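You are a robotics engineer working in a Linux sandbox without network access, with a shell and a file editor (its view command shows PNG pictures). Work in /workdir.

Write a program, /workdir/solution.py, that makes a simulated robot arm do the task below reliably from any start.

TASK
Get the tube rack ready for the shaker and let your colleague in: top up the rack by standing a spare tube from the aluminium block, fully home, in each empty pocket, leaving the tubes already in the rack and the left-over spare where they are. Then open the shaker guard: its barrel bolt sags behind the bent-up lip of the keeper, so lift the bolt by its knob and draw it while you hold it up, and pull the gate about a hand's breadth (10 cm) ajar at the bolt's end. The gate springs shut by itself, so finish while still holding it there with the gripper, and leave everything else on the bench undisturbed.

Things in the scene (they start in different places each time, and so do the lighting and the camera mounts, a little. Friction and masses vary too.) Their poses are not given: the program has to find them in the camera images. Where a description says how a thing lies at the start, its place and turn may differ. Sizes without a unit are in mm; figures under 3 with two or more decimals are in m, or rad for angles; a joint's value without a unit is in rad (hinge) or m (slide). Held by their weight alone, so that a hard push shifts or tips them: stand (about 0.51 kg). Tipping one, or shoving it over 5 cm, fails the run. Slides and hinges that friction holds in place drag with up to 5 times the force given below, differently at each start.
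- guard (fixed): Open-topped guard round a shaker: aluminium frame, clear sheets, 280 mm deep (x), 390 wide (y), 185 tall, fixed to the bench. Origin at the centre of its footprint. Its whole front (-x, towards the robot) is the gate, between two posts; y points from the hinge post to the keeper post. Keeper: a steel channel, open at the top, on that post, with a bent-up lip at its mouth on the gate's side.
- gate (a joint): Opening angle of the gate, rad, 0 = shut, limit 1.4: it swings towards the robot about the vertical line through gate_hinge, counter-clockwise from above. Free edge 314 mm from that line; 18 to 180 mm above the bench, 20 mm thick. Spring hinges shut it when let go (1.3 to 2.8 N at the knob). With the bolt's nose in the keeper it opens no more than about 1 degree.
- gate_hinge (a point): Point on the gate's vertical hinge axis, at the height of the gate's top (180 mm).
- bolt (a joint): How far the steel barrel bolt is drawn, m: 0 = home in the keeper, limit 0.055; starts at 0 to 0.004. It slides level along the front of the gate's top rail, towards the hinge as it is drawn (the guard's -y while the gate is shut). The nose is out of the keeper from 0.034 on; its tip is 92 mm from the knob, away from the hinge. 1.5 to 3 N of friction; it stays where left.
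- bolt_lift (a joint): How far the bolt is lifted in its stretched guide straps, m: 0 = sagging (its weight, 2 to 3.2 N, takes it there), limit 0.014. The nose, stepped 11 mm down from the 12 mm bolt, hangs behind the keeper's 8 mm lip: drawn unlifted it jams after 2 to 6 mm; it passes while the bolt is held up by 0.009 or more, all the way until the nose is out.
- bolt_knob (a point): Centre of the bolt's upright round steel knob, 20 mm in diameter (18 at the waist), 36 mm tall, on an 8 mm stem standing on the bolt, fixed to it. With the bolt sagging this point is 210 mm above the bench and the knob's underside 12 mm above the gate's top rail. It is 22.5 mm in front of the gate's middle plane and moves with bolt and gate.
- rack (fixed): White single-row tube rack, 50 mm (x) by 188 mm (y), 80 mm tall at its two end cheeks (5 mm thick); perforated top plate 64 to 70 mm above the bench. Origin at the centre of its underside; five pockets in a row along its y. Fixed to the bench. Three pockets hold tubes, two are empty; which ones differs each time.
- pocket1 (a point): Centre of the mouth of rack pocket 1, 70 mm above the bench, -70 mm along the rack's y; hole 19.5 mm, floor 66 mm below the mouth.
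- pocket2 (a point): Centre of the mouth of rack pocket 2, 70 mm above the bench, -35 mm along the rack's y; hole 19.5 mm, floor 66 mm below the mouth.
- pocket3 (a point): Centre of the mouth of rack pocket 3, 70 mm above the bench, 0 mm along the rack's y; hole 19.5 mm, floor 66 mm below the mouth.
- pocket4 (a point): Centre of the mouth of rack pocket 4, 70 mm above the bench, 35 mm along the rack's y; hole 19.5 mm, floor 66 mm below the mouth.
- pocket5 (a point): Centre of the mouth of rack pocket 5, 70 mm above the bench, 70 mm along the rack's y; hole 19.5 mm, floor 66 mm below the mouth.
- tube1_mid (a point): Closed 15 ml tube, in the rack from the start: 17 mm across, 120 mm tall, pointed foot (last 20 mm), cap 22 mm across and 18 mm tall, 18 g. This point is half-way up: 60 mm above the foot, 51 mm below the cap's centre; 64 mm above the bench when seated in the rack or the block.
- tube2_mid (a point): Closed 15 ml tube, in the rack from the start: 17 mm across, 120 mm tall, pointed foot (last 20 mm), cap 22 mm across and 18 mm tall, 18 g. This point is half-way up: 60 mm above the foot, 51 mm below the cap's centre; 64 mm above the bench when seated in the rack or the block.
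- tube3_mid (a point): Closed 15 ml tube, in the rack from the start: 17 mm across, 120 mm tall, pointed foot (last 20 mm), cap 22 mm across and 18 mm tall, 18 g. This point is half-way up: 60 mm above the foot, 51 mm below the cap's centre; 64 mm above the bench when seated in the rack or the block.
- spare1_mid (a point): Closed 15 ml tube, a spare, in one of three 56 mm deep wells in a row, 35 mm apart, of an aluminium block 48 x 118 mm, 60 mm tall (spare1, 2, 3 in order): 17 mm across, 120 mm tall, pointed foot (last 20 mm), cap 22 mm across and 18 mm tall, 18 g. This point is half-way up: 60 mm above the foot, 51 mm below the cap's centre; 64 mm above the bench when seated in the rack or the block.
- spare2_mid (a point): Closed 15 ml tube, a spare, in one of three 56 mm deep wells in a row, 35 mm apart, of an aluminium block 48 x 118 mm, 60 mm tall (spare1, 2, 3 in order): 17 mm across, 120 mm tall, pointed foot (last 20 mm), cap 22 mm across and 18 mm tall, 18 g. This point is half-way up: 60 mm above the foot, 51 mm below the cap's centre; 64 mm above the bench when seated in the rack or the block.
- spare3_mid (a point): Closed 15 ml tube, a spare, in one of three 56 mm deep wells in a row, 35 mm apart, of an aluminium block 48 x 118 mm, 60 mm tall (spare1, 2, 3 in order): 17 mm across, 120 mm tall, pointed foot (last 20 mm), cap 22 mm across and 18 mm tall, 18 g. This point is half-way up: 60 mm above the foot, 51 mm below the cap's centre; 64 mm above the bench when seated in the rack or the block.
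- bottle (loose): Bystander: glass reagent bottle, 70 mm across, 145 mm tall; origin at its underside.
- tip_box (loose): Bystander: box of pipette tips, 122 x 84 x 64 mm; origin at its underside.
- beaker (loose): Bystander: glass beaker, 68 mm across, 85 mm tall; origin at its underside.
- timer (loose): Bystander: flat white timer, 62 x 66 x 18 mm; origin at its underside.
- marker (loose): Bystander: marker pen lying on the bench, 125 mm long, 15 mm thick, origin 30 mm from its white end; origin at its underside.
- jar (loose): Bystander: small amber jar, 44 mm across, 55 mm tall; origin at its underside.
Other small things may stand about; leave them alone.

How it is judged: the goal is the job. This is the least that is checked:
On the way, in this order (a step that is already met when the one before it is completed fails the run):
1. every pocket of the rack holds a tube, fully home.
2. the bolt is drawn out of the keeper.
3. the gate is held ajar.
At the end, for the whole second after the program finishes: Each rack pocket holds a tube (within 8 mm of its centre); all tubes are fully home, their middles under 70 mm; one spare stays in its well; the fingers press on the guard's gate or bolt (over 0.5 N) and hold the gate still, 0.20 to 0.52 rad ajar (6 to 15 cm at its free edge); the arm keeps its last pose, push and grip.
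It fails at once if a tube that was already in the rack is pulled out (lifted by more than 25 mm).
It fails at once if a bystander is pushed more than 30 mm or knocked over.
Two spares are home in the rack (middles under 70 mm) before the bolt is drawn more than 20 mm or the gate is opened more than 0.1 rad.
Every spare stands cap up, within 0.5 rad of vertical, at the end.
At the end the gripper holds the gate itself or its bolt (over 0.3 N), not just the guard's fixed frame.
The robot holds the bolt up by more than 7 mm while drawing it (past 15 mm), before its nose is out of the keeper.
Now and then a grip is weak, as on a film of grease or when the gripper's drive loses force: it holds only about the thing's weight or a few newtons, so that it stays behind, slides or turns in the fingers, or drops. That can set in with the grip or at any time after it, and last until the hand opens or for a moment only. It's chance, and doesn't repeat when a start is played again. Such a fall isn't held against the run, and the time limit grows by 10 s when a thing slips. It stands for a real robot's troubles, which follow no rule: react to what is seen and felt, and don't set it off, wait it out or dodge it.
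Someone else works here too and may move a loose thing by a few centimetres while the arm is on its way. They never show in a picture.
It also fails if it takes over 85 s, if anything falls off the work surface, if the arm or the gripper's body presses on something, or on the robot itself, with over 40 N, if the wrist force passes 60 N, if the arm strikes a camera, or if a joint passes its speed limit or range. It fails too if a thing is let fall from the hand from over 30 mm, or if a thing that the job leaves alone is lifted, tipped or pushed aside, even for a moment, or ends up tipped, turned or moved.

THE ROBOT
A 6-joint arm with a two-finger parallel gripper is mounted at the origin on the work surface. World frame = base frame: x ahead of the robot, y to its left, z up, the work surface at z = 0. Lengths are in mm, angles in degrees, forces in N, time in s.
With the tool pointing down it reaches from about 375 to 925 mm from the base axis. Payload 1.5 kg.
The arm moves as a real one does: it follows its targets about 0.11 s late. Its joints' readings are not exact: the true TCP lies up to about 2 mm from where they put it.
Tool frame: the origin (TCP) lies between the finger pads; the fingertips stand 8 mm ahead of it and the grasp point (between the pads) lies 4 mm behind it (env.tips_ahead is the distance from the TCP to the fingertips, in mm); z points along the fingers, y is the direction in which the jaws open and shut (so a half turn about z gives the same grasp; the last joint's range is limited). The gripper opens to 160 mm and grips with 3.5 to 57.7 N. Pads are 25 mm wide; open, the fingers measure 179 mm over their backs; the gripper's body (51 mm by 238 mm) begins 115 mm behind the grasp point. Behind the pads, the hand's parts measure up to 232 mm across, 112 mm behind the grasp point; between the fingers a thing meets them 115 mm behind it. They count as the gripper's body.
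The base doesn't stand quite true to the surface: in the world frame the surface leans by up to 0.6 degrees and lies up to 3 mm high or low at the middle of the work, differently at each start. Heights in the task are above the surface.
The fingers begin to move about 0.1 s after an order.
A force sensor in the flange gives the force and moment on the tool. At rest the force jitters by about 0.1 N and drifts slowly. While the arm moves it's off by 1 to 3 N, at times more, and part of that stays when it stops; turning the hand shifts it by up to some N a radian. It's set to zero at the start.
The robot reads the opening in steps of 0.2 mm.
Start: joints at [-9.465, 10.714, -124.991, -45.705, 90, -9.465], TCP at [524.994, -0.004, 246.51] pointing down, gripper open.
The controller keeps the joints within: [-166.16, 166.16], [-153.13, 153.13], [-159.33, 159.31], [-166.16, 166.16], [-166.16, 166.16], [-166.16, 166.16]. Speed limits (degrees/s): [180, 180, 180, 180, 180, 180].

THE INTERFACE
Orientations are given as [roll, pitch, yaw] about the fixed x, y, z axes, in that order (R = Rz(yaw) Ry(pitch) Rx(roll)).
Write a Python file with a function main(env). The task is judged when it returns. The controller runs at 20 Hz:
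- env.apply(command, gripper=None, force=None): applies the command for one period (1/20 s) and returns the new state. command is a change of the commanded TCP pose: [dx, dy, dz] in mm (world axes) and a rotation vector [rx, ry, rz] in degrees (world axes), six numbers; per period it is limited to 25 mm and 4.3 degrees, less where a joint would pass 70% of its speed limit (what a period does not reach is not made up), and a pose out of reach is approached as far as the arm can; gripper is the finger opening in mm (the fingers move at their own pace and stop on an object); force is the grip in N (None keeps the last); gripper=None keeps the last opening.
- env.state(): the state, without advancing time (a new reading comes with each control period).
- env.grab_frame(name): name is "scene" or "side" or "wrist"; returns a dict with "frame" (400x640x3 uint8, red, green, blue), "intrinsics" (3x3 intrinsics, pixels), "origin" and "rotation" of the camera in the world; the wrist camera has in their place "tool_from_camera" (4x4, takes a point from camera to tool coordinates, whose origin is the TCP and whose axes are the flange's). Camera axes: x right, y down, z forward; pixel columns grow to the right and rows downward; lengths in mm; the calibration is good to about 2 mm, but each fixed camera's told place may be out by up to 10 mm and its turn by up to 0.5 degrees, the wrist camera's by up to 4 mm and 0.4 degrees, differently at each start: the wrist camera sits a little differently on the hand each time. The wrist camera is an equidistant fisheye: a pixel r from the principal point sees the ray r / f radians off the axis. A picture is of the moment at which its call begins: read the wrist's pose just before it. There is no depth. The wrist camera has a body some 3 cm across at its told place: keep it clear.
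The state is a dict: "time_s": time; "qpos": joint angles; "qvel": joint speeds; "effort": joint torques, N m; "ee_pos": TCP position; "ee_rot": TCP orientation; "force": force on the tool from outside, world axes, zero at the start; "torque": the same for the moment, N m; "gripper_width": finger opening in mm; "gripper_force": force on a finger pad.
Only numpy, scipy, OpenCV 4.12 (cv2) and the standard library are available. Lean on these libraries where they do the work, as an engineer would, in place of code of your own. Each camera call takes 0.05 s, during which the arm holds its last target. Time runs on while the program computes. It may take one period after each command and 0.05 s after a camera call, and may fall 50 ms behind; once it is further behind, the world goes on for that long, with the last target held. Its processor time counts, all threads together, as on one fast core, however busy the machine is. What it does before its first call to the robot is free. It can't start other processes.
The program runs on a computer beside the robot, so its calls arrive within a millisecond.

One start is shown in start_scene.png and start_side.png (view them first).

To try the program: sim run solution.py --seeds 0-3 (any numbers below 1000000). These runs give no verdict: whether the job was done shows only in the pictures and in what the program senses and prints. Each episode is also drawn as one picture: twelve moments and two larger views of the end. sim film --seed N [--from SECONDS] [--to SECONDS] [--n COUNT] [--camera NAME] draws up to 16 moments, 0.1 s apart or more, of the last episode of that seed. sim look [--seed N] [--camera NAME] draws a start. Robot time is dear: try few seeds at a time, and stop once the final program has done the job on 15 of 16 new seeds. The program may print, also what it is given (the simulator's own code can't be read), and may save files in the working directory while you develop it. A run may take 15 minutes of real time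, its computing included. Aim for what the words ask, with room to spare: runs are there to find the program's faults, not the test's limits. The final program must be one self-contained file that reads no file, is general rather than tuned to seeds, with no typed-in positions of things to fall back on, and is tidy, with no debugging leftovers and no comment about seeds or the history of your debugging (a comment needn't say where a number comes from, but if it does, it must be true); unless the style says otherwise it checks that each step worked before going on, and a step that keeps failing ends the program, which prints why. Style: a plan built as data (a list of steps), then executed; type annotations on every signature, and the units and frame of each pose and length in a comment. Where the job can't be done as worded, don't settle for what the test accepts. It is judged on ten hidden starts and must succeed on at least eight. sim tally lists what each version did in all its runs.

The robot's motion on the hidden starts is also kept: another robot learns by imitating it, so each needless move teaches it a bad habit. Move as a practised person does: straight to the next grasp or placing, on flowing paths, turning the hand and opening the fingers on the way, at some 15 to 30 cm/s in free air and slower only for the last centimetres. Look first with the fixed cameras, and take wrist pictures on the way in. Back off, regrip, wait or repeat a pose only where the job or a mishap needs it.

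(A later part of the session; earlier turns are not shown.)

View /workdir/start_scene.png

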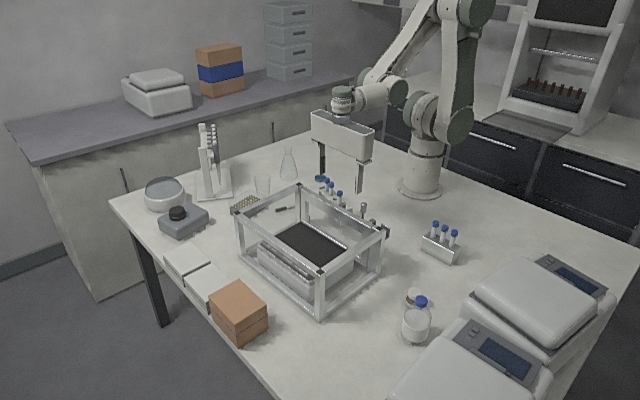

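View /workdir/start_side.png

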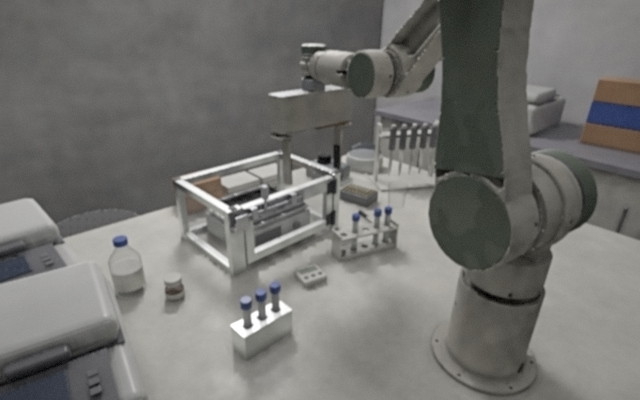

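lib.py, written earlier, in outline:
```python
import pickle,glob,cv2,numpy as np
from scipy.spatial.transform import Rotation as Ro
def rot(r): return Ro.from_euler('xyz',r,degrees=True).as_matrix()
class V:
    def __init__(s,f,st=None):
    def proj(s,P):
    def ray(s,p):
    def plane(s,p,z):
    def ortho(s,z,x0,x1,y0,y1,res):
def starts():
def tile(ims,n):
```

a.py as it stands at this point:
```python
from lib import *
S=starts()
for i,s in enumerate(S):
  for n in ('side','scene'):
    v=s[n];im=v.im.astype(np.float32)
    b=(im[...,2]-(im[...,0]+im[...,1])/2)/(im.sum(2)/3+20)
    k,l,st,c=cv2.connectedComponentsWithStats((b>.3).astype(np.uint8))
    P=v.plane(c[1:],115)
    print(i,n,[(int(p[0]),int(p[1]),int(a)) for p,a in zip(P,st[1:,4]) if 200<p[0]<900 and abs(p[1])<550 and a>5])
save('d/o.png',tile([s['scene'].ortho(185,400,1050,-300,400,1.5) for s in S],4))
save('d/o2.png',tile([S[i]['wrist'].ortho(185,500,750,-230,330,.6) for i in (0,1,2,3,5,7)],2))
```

```bash
cd /workdir; cat > ex1.py <<'E'
import numpy as np, pickle
from scipy.spatial.transform import Rotation as Ro
def main(env):
    log=[];fr=[]
    cur=np.array([525,0,246.5,0.])
    def snap():
        s=env.state();fr.append((s,env.grab_frame('wrist')))
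    def go(t,T,g=None,pics=0):
        nonlocal cur
        a=cur.copy();n=int(T*20);t=np.array(t,float)
        for i in range(1,n+1):
            u=i/n;u=u**3*(10-15*u+6*u*u);p=a+(t-a)*u;d=p-cur;cur=p
            s=env.apply([*d[:3],0,0,d[3]],g);log.append((cur.copy(),s))
            if pics and i%pics==0: snap()
    snap()
    go(cur,1)
    go([400,290,200,-95],2.5,50,6);go(cur,1.5);snap()
    go([400,290,155,-95],1);go(cur,1);snap()
    go([400,290,260,-95],1,22);go(cur,.5);snap()
    go([440,-60,260,-92],2.2,None,6);go(cur,1);snap()
    go([440,-60,200,-92],1);go(cur,1);snap()
    for d in ([2,0,0,0],[-2,0,0,0],[0,2,0,0],[0,-2,0,0],[0,0,2,0],[0,0,-2,0]):
        go(cur+d,.1);go(cur,.6)
    go([450,-50,290,-92],.8,50)
    go([590,130,275,-90],1.8,None,5);go(cur,1);snap()
    pickle.dump((log,fr),open('d/ex1.pkl','wb'))
E
sim run ex1.py --seeds 2; cat > a.py <<'E'
from lib import *
log,fr=pickle.load(open('d/ex1.pkl','rb'))
for c,s in log[::3]:
    e=(Ro.from_euler('xyz',s['ee_rot'],degrees=True)*Ro.from_euler('xyz',[180,0,c[3]],degrees=True).inv()).as_rotvec(degrees=True)
    print('%.2f'%s['time_s'],c,s['ee_pos']-c[:3],e,s['force'],'%.1f %.0f'%(s['gripper_width'],s['qpos'][5]))
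print(len(fr))
save('d/o.png',tile([f['frame'] for s,f in fr[:15]],3));save('d/o2.png',tile([f['frame'] for s,f in fr[15:]],3))
E
python3 a.py
```

View /workdir/d/o.png

View /workdir/d/o2.png

```text
seed 2: ran (24.25 s)
  peaks (forces smoothed over 0.04 s; joint_speed as a share of its limit): {'wrist_N': 3.7, 'joint_speed': 0.53}
seed 2 drawn, picture: /workdir/pics/film_13_2.png
1 run
0.10 [525.    0.  246.5   0. ] [-2.07  0.41 -4.03] [0.11 0.64 0.  ] [ 0.05 -0.09 -0.25] 160.0 -9
0.25 [525.    0.  246.5   0. ] [-2.05  0.4  -4.02] [0.11 0.64 0.  ] [-0.06 -0.28  0.02] 160.0 -9
0.40 [525.    0.  246.5   0. ] [-2.06  0.4  -4.02] [0.11 0.64 0.  ] [ 0.19 -0.2   0.04] 160.0 -9
0.55 [525.    0.  246.5   0. ] [-2.05  0.4  -4.01] [0.11 0.64 0.  ] [-0.02 -0.18  0.18] 160.0 -9
0.70 [525.    0.  246.5   0. ] [-2.05  0.4  -4.01] [0.11 0.64 0.  ] [ 0.1   0.06 -0.07] 160.0 -9
0.85 [525.    0.  246.5   0. ] [-2.05  0.4  -4.02] [0.11 0.64 0.  ] [ 0.15 -0.27 -0.04] 160.0 -9
1.00 [525.    0.  246.5   0. ] [-2.05  0.4  -4.01] [0.11 0.64 0.  ] [-0.26  0.1   0.11] 160.0 -9
1.15 [524.92   0.17 246.47  -0.06] [-1.98  0.23 -3.99] [0.11 0.64 0.06] [-0.15 -0.34  0.3 ] 160.0 -9
1.30 [523.93   2.48 246.1   -0.81] [-0.67 -2.02 -2.93] [0.09 0.52 0.51] [-0.19 -0.79 -0.64] 138.0 -9
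1.50 [521.03   9.21 245.02  -3.02] [ 1.68 -4.79 -0.03] [0.01 0.14 1.36] [ 0.62 -1.85 -0.78] 97.8 -7
1.65 [515.7   21.59 243.04  -7.07] [ 3.8  -9.1   1.16] [0.   0.06 2.7 ] [ 0.13 -1.26  0.14] 67.3 -4
1.85 [507.79  39.92 240.1  -13.08] [  4.53 -11.73   1.38] [-0.03  0.11  3.59] [ 0.64 -2.54 -0.69] 50.3 3
2.00 [497.52  63.76 236.28 -20.89] [  7.4  -17.04   2.67] [-0.02  0.03  5.16] [-1.13 -0.47 -0.39] 50.1 11
2.20 [485.32  92.06 231.74 -30.16] [  6.95 -17.52   2.39] [-0.07  0.11  5.46] [-0.12 -3.23 -0.77] 50.1 23
2.35 [471.84 123.34 226.72 -40.41] [  9.75 -21.9    3.72] [-0.04 -0.01  6.76] [-0.   -0.86  0.14] 50.1 35
2.55 [457.82 155.86 221.51 -51.06] [  8.2  -19.64   3.52] [-0.09  0.    6.2 ] [-0.77 -4.96  0.46] 50.1 51
2.70 [444.07 187.76 216.39 -61.51] [ 10.14 -21.82   4.65] [-0.01 -0.12  6.88] [-1.3  -2.11 -0.14] 50.1 64
2.90 [431.36 217.24 211.67 -71.16] [  7.46 -17.33   3.32] [-0.08 -0.03  5.57] [-1.3  -3.44 -0.73] 50.1 80
3.05 [420.39 242.71 207.58 -79.51] [  8.1  -16.95   3.84] [ 0.01 -0.1   5.49] [-1.34 -2.55  0.35] 50.1 92
3.25 [411.66 262.96 204.34 -86.14] [  4.07 -11.7    1.58] [-0.08  0.08  3.77] [-1.43 -3.85 -0.06] 50.1 103
3.40 [405.46 277.32 202.03 -90.85] [ 3.74 -9.43  1.77] [-0.01  0.02  3.1 ] [-1.72 -0.85  0.17] 50.1 111
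3.60 [401.79 285.85 200.67 -93.64] [ 1.38 -4.55  0.7 ] [-0.05  0.04  1.54] [-1.5  -2.28  0.72] 50.1 117
3.75 [400.25 289.43 200.09 -94.81] [ 0.52 -2.12  0.5 ] [-0.    0.03  0.78] [-2.75 -0.66  0.7 ] 50.1 120
3.95 [400. 290. 200. -95.] [-0.06 -0.23  0.09] [-0.    0.01  0.08] [-1.93 -1.    0.62] 50.1 121
4.10 [400. 290. 200. -95.] [ 0.03 -0.14  0.08] [ 0.    0.   -0.01] [-1.74 -1.41  0.28] 50.1 121
4.25 [400. 290. 200. -95.] [ 0.05 -0.12  0.05] [ 0.    0.   -0.02] [-1.98 -1.27  0.27] 50.1 121
4.40 [400. 290. 200. -95.] [ 0.06 -0.12  0.02] [-0.    0.   -0.02] [-1.72 -1.14  0.36] 50.1 121
4.55 [400. 290. 200. -95.] [-0.01 -0.01  0.01] [ 0.  0. -0.] [-1.5  -1.07  0.62] 50.1 121
4.70 [400. 290. 200. -95.] [-0.03  0.01  0.  ] [ 0.  0. -0.] [-1.81 -1.04  0.83] 50.1 121
4.85 [400. 290. 200. -95.] [-0.02  0.01  0.  ] [ 0.  0. -0.] [-1.46 -1.04  0.56] 50.1 121
5.00 [400. 290. 200. -95.] [-0.02  0.01  0.  ] [ 0.  0. -0.] [-1.6  -0.83  0.71] 50.1 121
5.15 [400. 290. 200. -95.] [-0.02  0.01  0.01] [ 0.  0. -0.] [-1.72 -1.08  0.7 ] 50.1 121
5.30 [400. 290. 200. -95.] [-0.03  0.02  0.  ] [ 0.  0. -0.] [-1.6  -0.88  0.63] 50.1 121
5.45 [400. 290. 200. -95.] [-0.03  0.01  0.  ] [ 0.  0. -0.] [-1.33 -1.19  0.71] 50.1 121
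5.65 [400.  290.  198.8 -95. ] [0.1  0.09 1.22] [ 0.01 -0.02  0.  ] [-1.71 -0.85  0.44] 50.1 121
5.80 [400.   290.   192.66 -95.  ] [1.43 0.73 5.93] [ 0.1  -0.21  0.  ] [-1.81 -1.1   1.31] 50.1 121
5.95 [400.   290.   181.69 -95.  ] [0.59 0.35 8.08] [ 0.04 -0.09  0.  ] [-2.39 -0.75  0.07] 50.1 121
6.10 [400.   290.   169.28 -95.  ] [0.1  0.08 7.91] [-0.01  0.02 -0.  ] [-2.39 -0.54 -0.01] 50.1 121
6.25 [400.   290.   159.66 -95.  ] [-0.16 -0.07  5.17] [-0.05  0.11 -0.  ] [-1.91 -1.66  0.03] 50.1 121
6.40 [400.   290.   155.39 -95.  ] [-0.31 -0.16  1.47] [-0.06  0.13 -0.  ] [-2.62 -1.06 -0.16] 50.1 121
6.55 [400. 290. 155. -95.] [ 0.03  0.01 -0.05] [-0.02  0.03 -0.  ] [-2.36 -1.02 -0.09] 50.1 121
6.70 [400. 290. 155. -95.] [0.29 0.11 0.2 ] [ 0.01 -0.03 -0.  ] [-2.36 -1.05 -0.05] 50.1 121
6.85 [400. 290. 155. -95.] [0.12 0.06 0.11] [ 0.01 -0.02 -0.  ] [-2.14 -1.08  0.31] 50.1 121
7.00 [400. 290. 155. -95.] [0.07 0.04 0.08] [ 0.   -0.01 -0.  ] [-2.24 -0.66  0.14] 50.1 121
7.15 [400. 290. 155. -95.] [0.04 0.03 0.07] [ 0.   -0.01 -0.  ] [-2.46 -0.6   0.48] 50.1 121
7.30 [400. 290. 155. -95.] [0.03 0.02 0.06] [ 0.   -0.01 -0.  ] [-2.32 -0.76  0.26] 50.1 121
7.45 [400. 290. 155. -95.] [0.03 0.02 0.06] [ 0.   -0.01 -0.  ] [-2.46 -0.77  0.23] 50.1 121
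7.65 [400.  290.  155.9 -95. ] [ 0.03  0.02 -0.84] [ 0.   -0.01 -0.  ] [-2.53 -0.9   0.27] 50.1 121
7.80 [400.   290.   165.87 -95.  ] [-1.59 -0.8  -9.31] [-0.12  0.24 -0.01] [-2.77 -0.64 -1.13] 28.5 121
7.95 [400.   290.   188.33 -95.  ] [ -1.55  -0.79 -17.56] [-0.12  0.25 -0.01] [-3.04 -1.25 -0.94] 22.4 121
8.10 [400.   290.   217.28 -95.  ] [ -1.29  -0.64 -20.7 ] [-0.08  0.15 -0.  ] [-1.17 -1.4   1.15] 22.0 121
8.25 [400.   290.   242.88 -95.  ] [ -0.6   -0.26 -16.31] [ 0.03 -0.07  0.  ] [-2.05 -0.27  0.15] 22.0 121
8.40 [400.   290.   257.21 -95.  ] [-0.12  0.   -7.16] [ 0.12 -0.24  0.01] [-1.51 -0.65  0.41] 22.0 121
8.55 [400. 290. 260. -95.] [-0.15 -0.    0.18] [ 0.11 -0.23  0.01] [-2.16 -0.85  0.07] 22.0 121
8.70 [400. 290. 260. -95.] [-1.01 -0.48 -0.48] [-0.03  0.05  0.  ] [-2.27 -1.14 -0.34] 22.0 121
8.85 [400. 290. 260. -95.] [-0.56 -0.25 -0.56] [-0.03  0.06  0.  ] [-2.08 -0.89 -0.13] 22.0 121
9.00 [400. 290. 260. -95.] [-0.24 -0.13 -0.32] [-0.02  0.03 -0.  ] [-1.76 -0.93 -0.34] 22.0 121
9.20 [400.04 289.69 260.   -95.  ] [-0.15  0.25 -0.18] [-0.01  0.02  0.  ] [-2.04 -0.93 -0.31] 22.0 121
9.35 [400.49 285.7  260.   -94.96] [-0.44  3.93 -0.16] [0.   0.02 0.08] [-1.72 -0.07  0.01] 22.0 121
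9.55 [401.8  274.28 260.   -94.87] [-1.35  8.06 -0.39] [-0.    0.1   0.03] [-2.48  0.95 -0.26] 22.0 120
9.70 [404.14 253.77 260.   -94.69] [-1.83 14.61 -0.12] [-0.01  0.04 -0.03] [-1.52 -0.62  0.33] 22.0 118
9.90 [407.52 224.22 260.   -94.44] [-2.42 18.35  0.13] [ 0.09  0.04 -0.11] [-2.99  2.38 -0.46] 22.0 115
10.05 [411.77 187.05 260.   -94.12] [-2.9  25.76  0.24] [ 0.04 -0.   -0.11] [-1.96 -0.02  1.08] 22.0 111
10.25 [416.61 144.67 260.   -93.75] [-3.11 25.76  0.52] [ 0.16 -0.03 -0.18] [-3.28  2.76 -0.05] 22.0 105
10.40 [421.7  100.11 260.   -93.37] [-3.09 30.44  0.8 ] [ 0.04 -0.12 -0.16] [-3.04 -0.4  -0.51] 22.0 99
10.60 [426.67  56.64 260.   -93.  ] [-2.4  25.54  1.14] [ 0.14 -0.2  -0.23] [-3.07  4.06 -0.13] 22.0 93
10.75 [431.15  17.43 260.   -92.66] [-2.41 26.14  1.15] [-0.   -0.21 -0.2 ] [-1.37 -0.14 -0.19] 22.0 87
10.95 [434.84 -14.88 260.   -92.39] [-2.53 18.06  0.71] [ 0.06 -0.14 -0.24] [-2.12  2.27  0.23] 22.0 81
11.10 [437.54 -38.49 260.   -92.18] [-2.4  15.18  0.62] [-0.02 -0.1  -0.19] [-3.39 -0.77  0.26] 22.0 78
11.30 [439.18 -52.84 260.   -92.06] [-1.53  7.34  0.26] [ 0.02 -0.03 -0.14] [-2.35  0.9   0.47] 22.0 75
11.45 [439.89 -59.   260.   -92.01] [-0.71  3.78  0.18] [-0.01 -0.02 -0.05] [-2.27 -1.14  0.26] 22.0 74
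11.65 [440. -60. 260. -92.] [-0.2   0.53 -0.06] [0.01 0.01 0.01] [-2.3  -0.53 -0.08] 22.0 73
11.80 [440. -60. 260. -92.] [-0.1   0.36 -0.  ] [0.   0.   0.04] [-2.24 -0.17 -0.05] 22.0 73
11.95 [440. -60. 260. -92.] [-0.05  0.26  0.01] [0.   0.   0.03] [-1.91 -0.6   0.34] 22.0 73
12.10 [440. -60. 260. -92.] [0.01 0.12 0.03] [ 0.   -0.01  0.02] [-1.65 -0.6  -0.07] 22.0 73
12.25 [440. -60. 260. -92.] [0.01 0.04 0.02] [ 0.   -0.    0.01] [-1.65 -0.51 -0.06] 22.0 73
12.40 [440. -60. 260. -92.] [0.01 0.01 0.02] [ 0. -0.  0.] [-1.73 -0.68 -0.01] 22.0 73
12.55 [440. -60. 260. -92.] [0.01 0.   0.02] [ 0. -0.  0.] [-1.83 -0.83 -0.24] 22.0 73
12.75 [440.   -60.   259.93 -92.  ] [ 0.01 -0.    0.09] [ 0. -0.  0.] [-1.71 -0.56 -0.21] 22.0 73
12.90 [440.   -60.   256.52 -92.  ] [ 0.77 -0.24  3.58] [-0.04 -0.12  0.01] [-2.2  -0.41  0.01] 22.0 73
13.05 [440.   -60.   245.89 -92.  ] [ 1.3  -0.42  9.01] [-0.07 -0.22  0.01] [-1.52 -0.33  1.01] 22.0 73
13.20 [440. -60. 230. -92.] [ 0.59 -0.18 11.27] [-0.02 -0.08  0.01] [-1.99 -1.02  0.07] 22.0 73
13.35 [440.   -60.   214.11 -92.  ] [ 0.37 -0.12 10.35] [0.01 0.01 0.  ] [-1.86 -0.94 -0.9 ] 22.0 73
13.50 [440.   -60.   203.48 -92.  ] [-0.1   0.01  5.72] [ 0.05  0.14 -0.  ] [-1.85 -0.92  0.08] 22.0 73
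13.65 [440.   -60.   200.07 -92.  ] [-0.32  0.07  0.6 ] [ 0.07  0.19 -0.  ] [-1.34 -0.69 -0.05] 22.0 73
13.80 [440. -60. 200. -92.] [ 0.35 -0.11  0.07] [ 0. -0.  0.] [-1.84 -1.03  0.09] 22.0 73
13.95 [440. -60. 200. -92.] [ 0.37 -0.08  0.16] [-0.   -0.03  0.01] [-1.61 -0.81 -0.2 ] 22.0 73
14.10 [440. -60. 200. -92.] [ 0.17 -0.06  0.14] [-0.   -0.02  0.  ] [-1.49 -1.   -0.07] 22.0 73
14.25 [440. -60. 200. -92.] [ 0.09 -0.02  0.09] [-0.   -0.01  0.  ] [-1.33 -0.82 -0.16] 22.0 73
14.40 [440. -60. 200. -92.] [ 0.04 -0.    0.06] [ 0.   -0.01  0.  ] [-1.5  -0.89 -0.25] 22.0 73
14.55 [440. -60. 200. -92.] [ 0.03 -0.    0.05] [ 0.   -0.01  0.  ] [-1.62 -0.76 -0.34] 22.0 73
14.70 [440. -60. 200. -92.] [0.02 0.   0.04] [ 0.   -0.01  0.  ] [-1.5  -0.75 -0.11] 22.0 73
14.90 [442. -60. 200. -92.] [-1.67 -0.04  0.03] [ 0.   -0.01 -0.03] [-2.06 -0.38 -0.18] 22.0 73
15.05 [442. -60. 200. -92.] [ 0.09 -0.7   0.44] [-0.03 -0.09 -0.08] [-2.09 -0.38  0.24] 22.0 73
15.20 [442. -60. 200. -92.] [-0.12 -0.37  0.12] [-0.01 -0.03 -0.05] [-2.52 -0.39  0.07] 22.0 73
15.35 [442. -60. 200. -92.] [-0.04 -0.15  0.08] [-0.   -0.02 -0.02] [-2.73 -0.43 -0.17] 22.0 73
15.50 [441. -60. 200. -92.] [ 0.99 -0.03  0.04] [ 0.   -0.01 -0.  ] [-2.41 -0.28  0.52] 22.0 73
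15.65 [440. -60. 200. -92.] [ 0.74  0.43 -0.17] [0.02 0.04 0.04] [-2.18 -0.36  0.16] 22.0 73
15.80 [440. -60. 200. -92.] [-0.02  0.66 -0.29] [0.03 0.06 0.07] [-2.   -0.64  0.26] 22.0 73
15.95 [440. -60. 200. -92.] [ 0.13  0.31 -0.05] [0.01 0.02 0.04] [-2.05 -0.73  0.22] 22.0 73
16.10 [440. -60. 200. -92.] [-0.01  0.14 -0.07] [0.01 0.02 0.01] [-2.28 -0.51  0.44] 22.0 73
16.25 [440. -58. 200. -92.] [-0.01 -1.92 -0.  ] [ 0.    0.   -0.01] [-2.04 -0.63  0.35] 22.0 73
16.40 [440. -58. 200. -92.] [-0.15 -0.68 -0.02] [ 0.    0.01 -0.05] [-1.81 -0.78 -0.19] 22.0 73
16.55 [440. -58. 200. -92.] [-0.08 -0.37 -0.  ] [ 0.    0.   -0.04] [-1.59 -0.9   0.08] 22.0 73
16.70 [440. -58. 200. -92.] [-0.05 -0.17  0.  ] [ 0.    0.   -0.02] [-1.97 -0.57  0.16] 22.0 73
16.85 [440. -58. 200. -92.] [-0.03 -0.04  0.01] [ 0.   -0.   -0.01] [-1.96 -1.06  0.04] 22.0 73
17.00 [440. -60. 200. -92.] [-0.08  1.72  0.01] [ 0.01 -0.    0.07] [-1.7  -0.94 -0.53] 22.0 73
17.15 [440. -60. 200. -92.] [-0.23  0.63  0.01] [-0.    0.    0.05] [-2.35 -0.53 -0.32] 22.0 73
17.30 [440. -60. 200. -92.] [-0.25  0.37  0.  ] [-0.    0.    0.03] [-2.3  -0.7  -0.33] 22.0 73
17.45 [440. -60. 200. -92.] [-0.15  0.16  0.1 ] [-0.01 -0.01  0.01] [-2.01 -0.62 -0.66] 22.0 73
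17.60 [440. -60. 201. -92.] [-0.02  0.02 -0.89] [-0.01 -0.01  0.  ] [-1.93 -0.88 -0.45] 22.0 73
17.75 [440. -60. 202. -92.] [-0.02  0.03 -0.7 ] [0.01 0.02 0.  ] [-2.49 -0.64 -1.15] 22.0 73
17.90 [440. -60. 202. -92.] [ 0.16 -0.08  0.04] [-0.01 -0.02 -0.  ] [-2.78 -0.65 -0.25] 22.0 73
18.05 [440. -60. 202. -92.] [ 0.13 -0.08  0.  ] [-0.01 -0.01 -0.  ] [-2.12 -0.69 -0.04] 22.0 73
18.20 [440. -60. 202. -92.] [ 0.07 -0.07 -0.01] [-0.01 -0.   -0.  ] [-2.38 -0.7   0.12] 22.0 73
18.35 [440. -60. 200. -92.] [ 0.13 -0.07  2.04] [-0.01 -0.01  0.  ] [-2.11 -0.69  0.03] 22.0 73
18.50 [440. -60. 200. -92.] [ 0.05 -0.03  0.3 ] [ 0.    0.01 -0.  ] [-2.19  0.21 -0.59] 22.0 73
18.65 [440. -60. 200. -92.] [ 0.13 -0.07  0.22] [-0.01 -0.02 -0.  ] [-2.04 -0.64  0.14] 22.0 73
18.80 [440. -60. 200. -92.] [ 0.14 -0.08  0.23] [-0.01 -0.02  0.  ] [-1.9  -0.81  0.04] 22.0 73
18.95 [440. -60. 200. -92.] [ 0.01 -0.05  0.08] [-0.01 -0.    0.  ] [-1.97 -0.36 -0.14] 22.0 73
19.10 [440.49 -59.51 204.39 -92.  ] [-0.66 -0.48 -4.36] [ 0.01  0.03 -0.  ] [-1.93 -0.58  0.15] 26.3 73
19.25 [442.75 -57.25 224.77 -92.  ] [ -4.35  -1.66 -17.97] [ 0.16  0.48 -0.09] [-2.59 -1.68 -1.15] 47.7 73
19.40 [446.16 -53.84 255.44 -92.  ] [ -4.26  -2.64 -23.26] [ 0.1   0.32 -0.1 ] [-2.77 -0.95 -1.36] 49.9 74
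19.55 [448.96 -51.04 280.68 -92.  ] [ -2.18  -2.44 -16.21] [-0.02 -0.07 -0.06] [-1.65 -0.72 -0.07] 50.1 74
19.70 [449.98 -50.02 289.8  -92.  ] [-0.06 -1.36 -3.5 ] [-0.1  -0.32 -0.04] [-2.2  -1.16  0.92] 50.1 75
19.85 [450.22 -49.72 289.98 -92.  ] [-0.78 -0.7  -0.2 ] [-0.02 -0.05 -0.05] [-2.29 -1.41 -0.36] 50.1 75
20.00 [453.01 -46.13 289.68 -91.96] [-3.38 -2.93 -0.91] [ 0.03  0.14 -0.1 ] [-2.31 -1.6  -0.48] 50.1 75
20.20 [460.7  -36.25 288.85 -91.85] [-6.17 -6.99 -0.12] [ 0.02  0.12 -0.14] [-2.77 -0.7  -0.15] 50.1 76
20.40 [473.87 -19.31 287.44 -91.66] [-5.88 -7.34  0.34] [0.11 0.02 0.02] [-0.23  0.96  0.02] 50.1 78
20.55 [491.78   3.72 285.52 -91.4 ] [-12.51 -15.8    1.07] [-0.02  0.05 -0.23] [-2.72 -1.72 -0.3 ] 50.1 80
20.75 [512.72  30.64 283.28 -91.1 ] [-12.69 -16.31   0.46] [-0.09  0.14 -0.18] [-4.03 -3.44  0.21] 50.1 83
20.90 [534.46  58.6  280.95 -90.79] [-14.81 -19.05   1.23] [-0.01  0.05 -0.25] [-3.42 -2.54  0.67] 50.1 86
21.10 [554.63  84.52 278.79 -90.51] [-13.3  -16.74   0.55] [-0.03  0.07 -0.22] [-2.45 -0.07  0.41] 50.1 89
21.30 [571.11 105.71 277.02 -90.27] [-6.12 -7.92 -0.14] [0.08 0.01 0.02] [-0.24  2.81 -0.53] 50.1 91
21.45 [582.48 120.33 275.81 -90.11] [-7.89 -9.6  -0.04] [-0.02  0.09 -0.13] [-3.39 -1.18 -0.02] 50.1 93
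21.65 [588.39 127.92 275.17 -90.02] [-3.01 -3.91 -0.24] [-0.03  0.05 -0.04] [-3.12 -2.14  0.16] 50.1 94
21.80 [589.97 129.96 275.   -90.  ] [-0.96 -1.3   0.02] [ 0.    0.   -0.02] [-1.78 -1.29 -0.26] 50.1 94
22.00 [590. 130. 275. -90.] [-0.2  -0.29  0.  ] [-0.01  0.01 -0.02] [-1.97 -1.88 -0.02] 50.1 94
22.15 [590. 130. 275. -90.] [-0.13 -0.28  0.06] [-0.    0.   -0.03] [-2.11 -1.71  0.06] 50.1 94
22.30 [590. 130. 275. -90.] [-0.01 -0.13  0.16] [-0.   -0.01 -0.01] [-1.79 -1.3   0.12] 50.1 94
22.45 [590. 130. 275. -90.] [-0.05 -0.06  0.  ] [-0.01  0.   -0.  ] [-2.01 -1.41  0.05] 50.1 94
22.60 [590. 130. 275. -90.] [-0.05 -0.03 -0.03] [-0.01  0.   -0.  ] [-2.19 -1.74 -0.2 ] 50.1 94
22.75 [590. 130. 275. -90.] [-0.02 -0.01 -0.01] [-0.  0. -0.] [-2.1  -1.75 -0.05] 50.1 94
22.90 [590. 130. 275. -90.] [ 0.03 -0.02  0.04] [-0. -0. -0.] [-2.27 -1.63  0.05] 50.1 94
29
```

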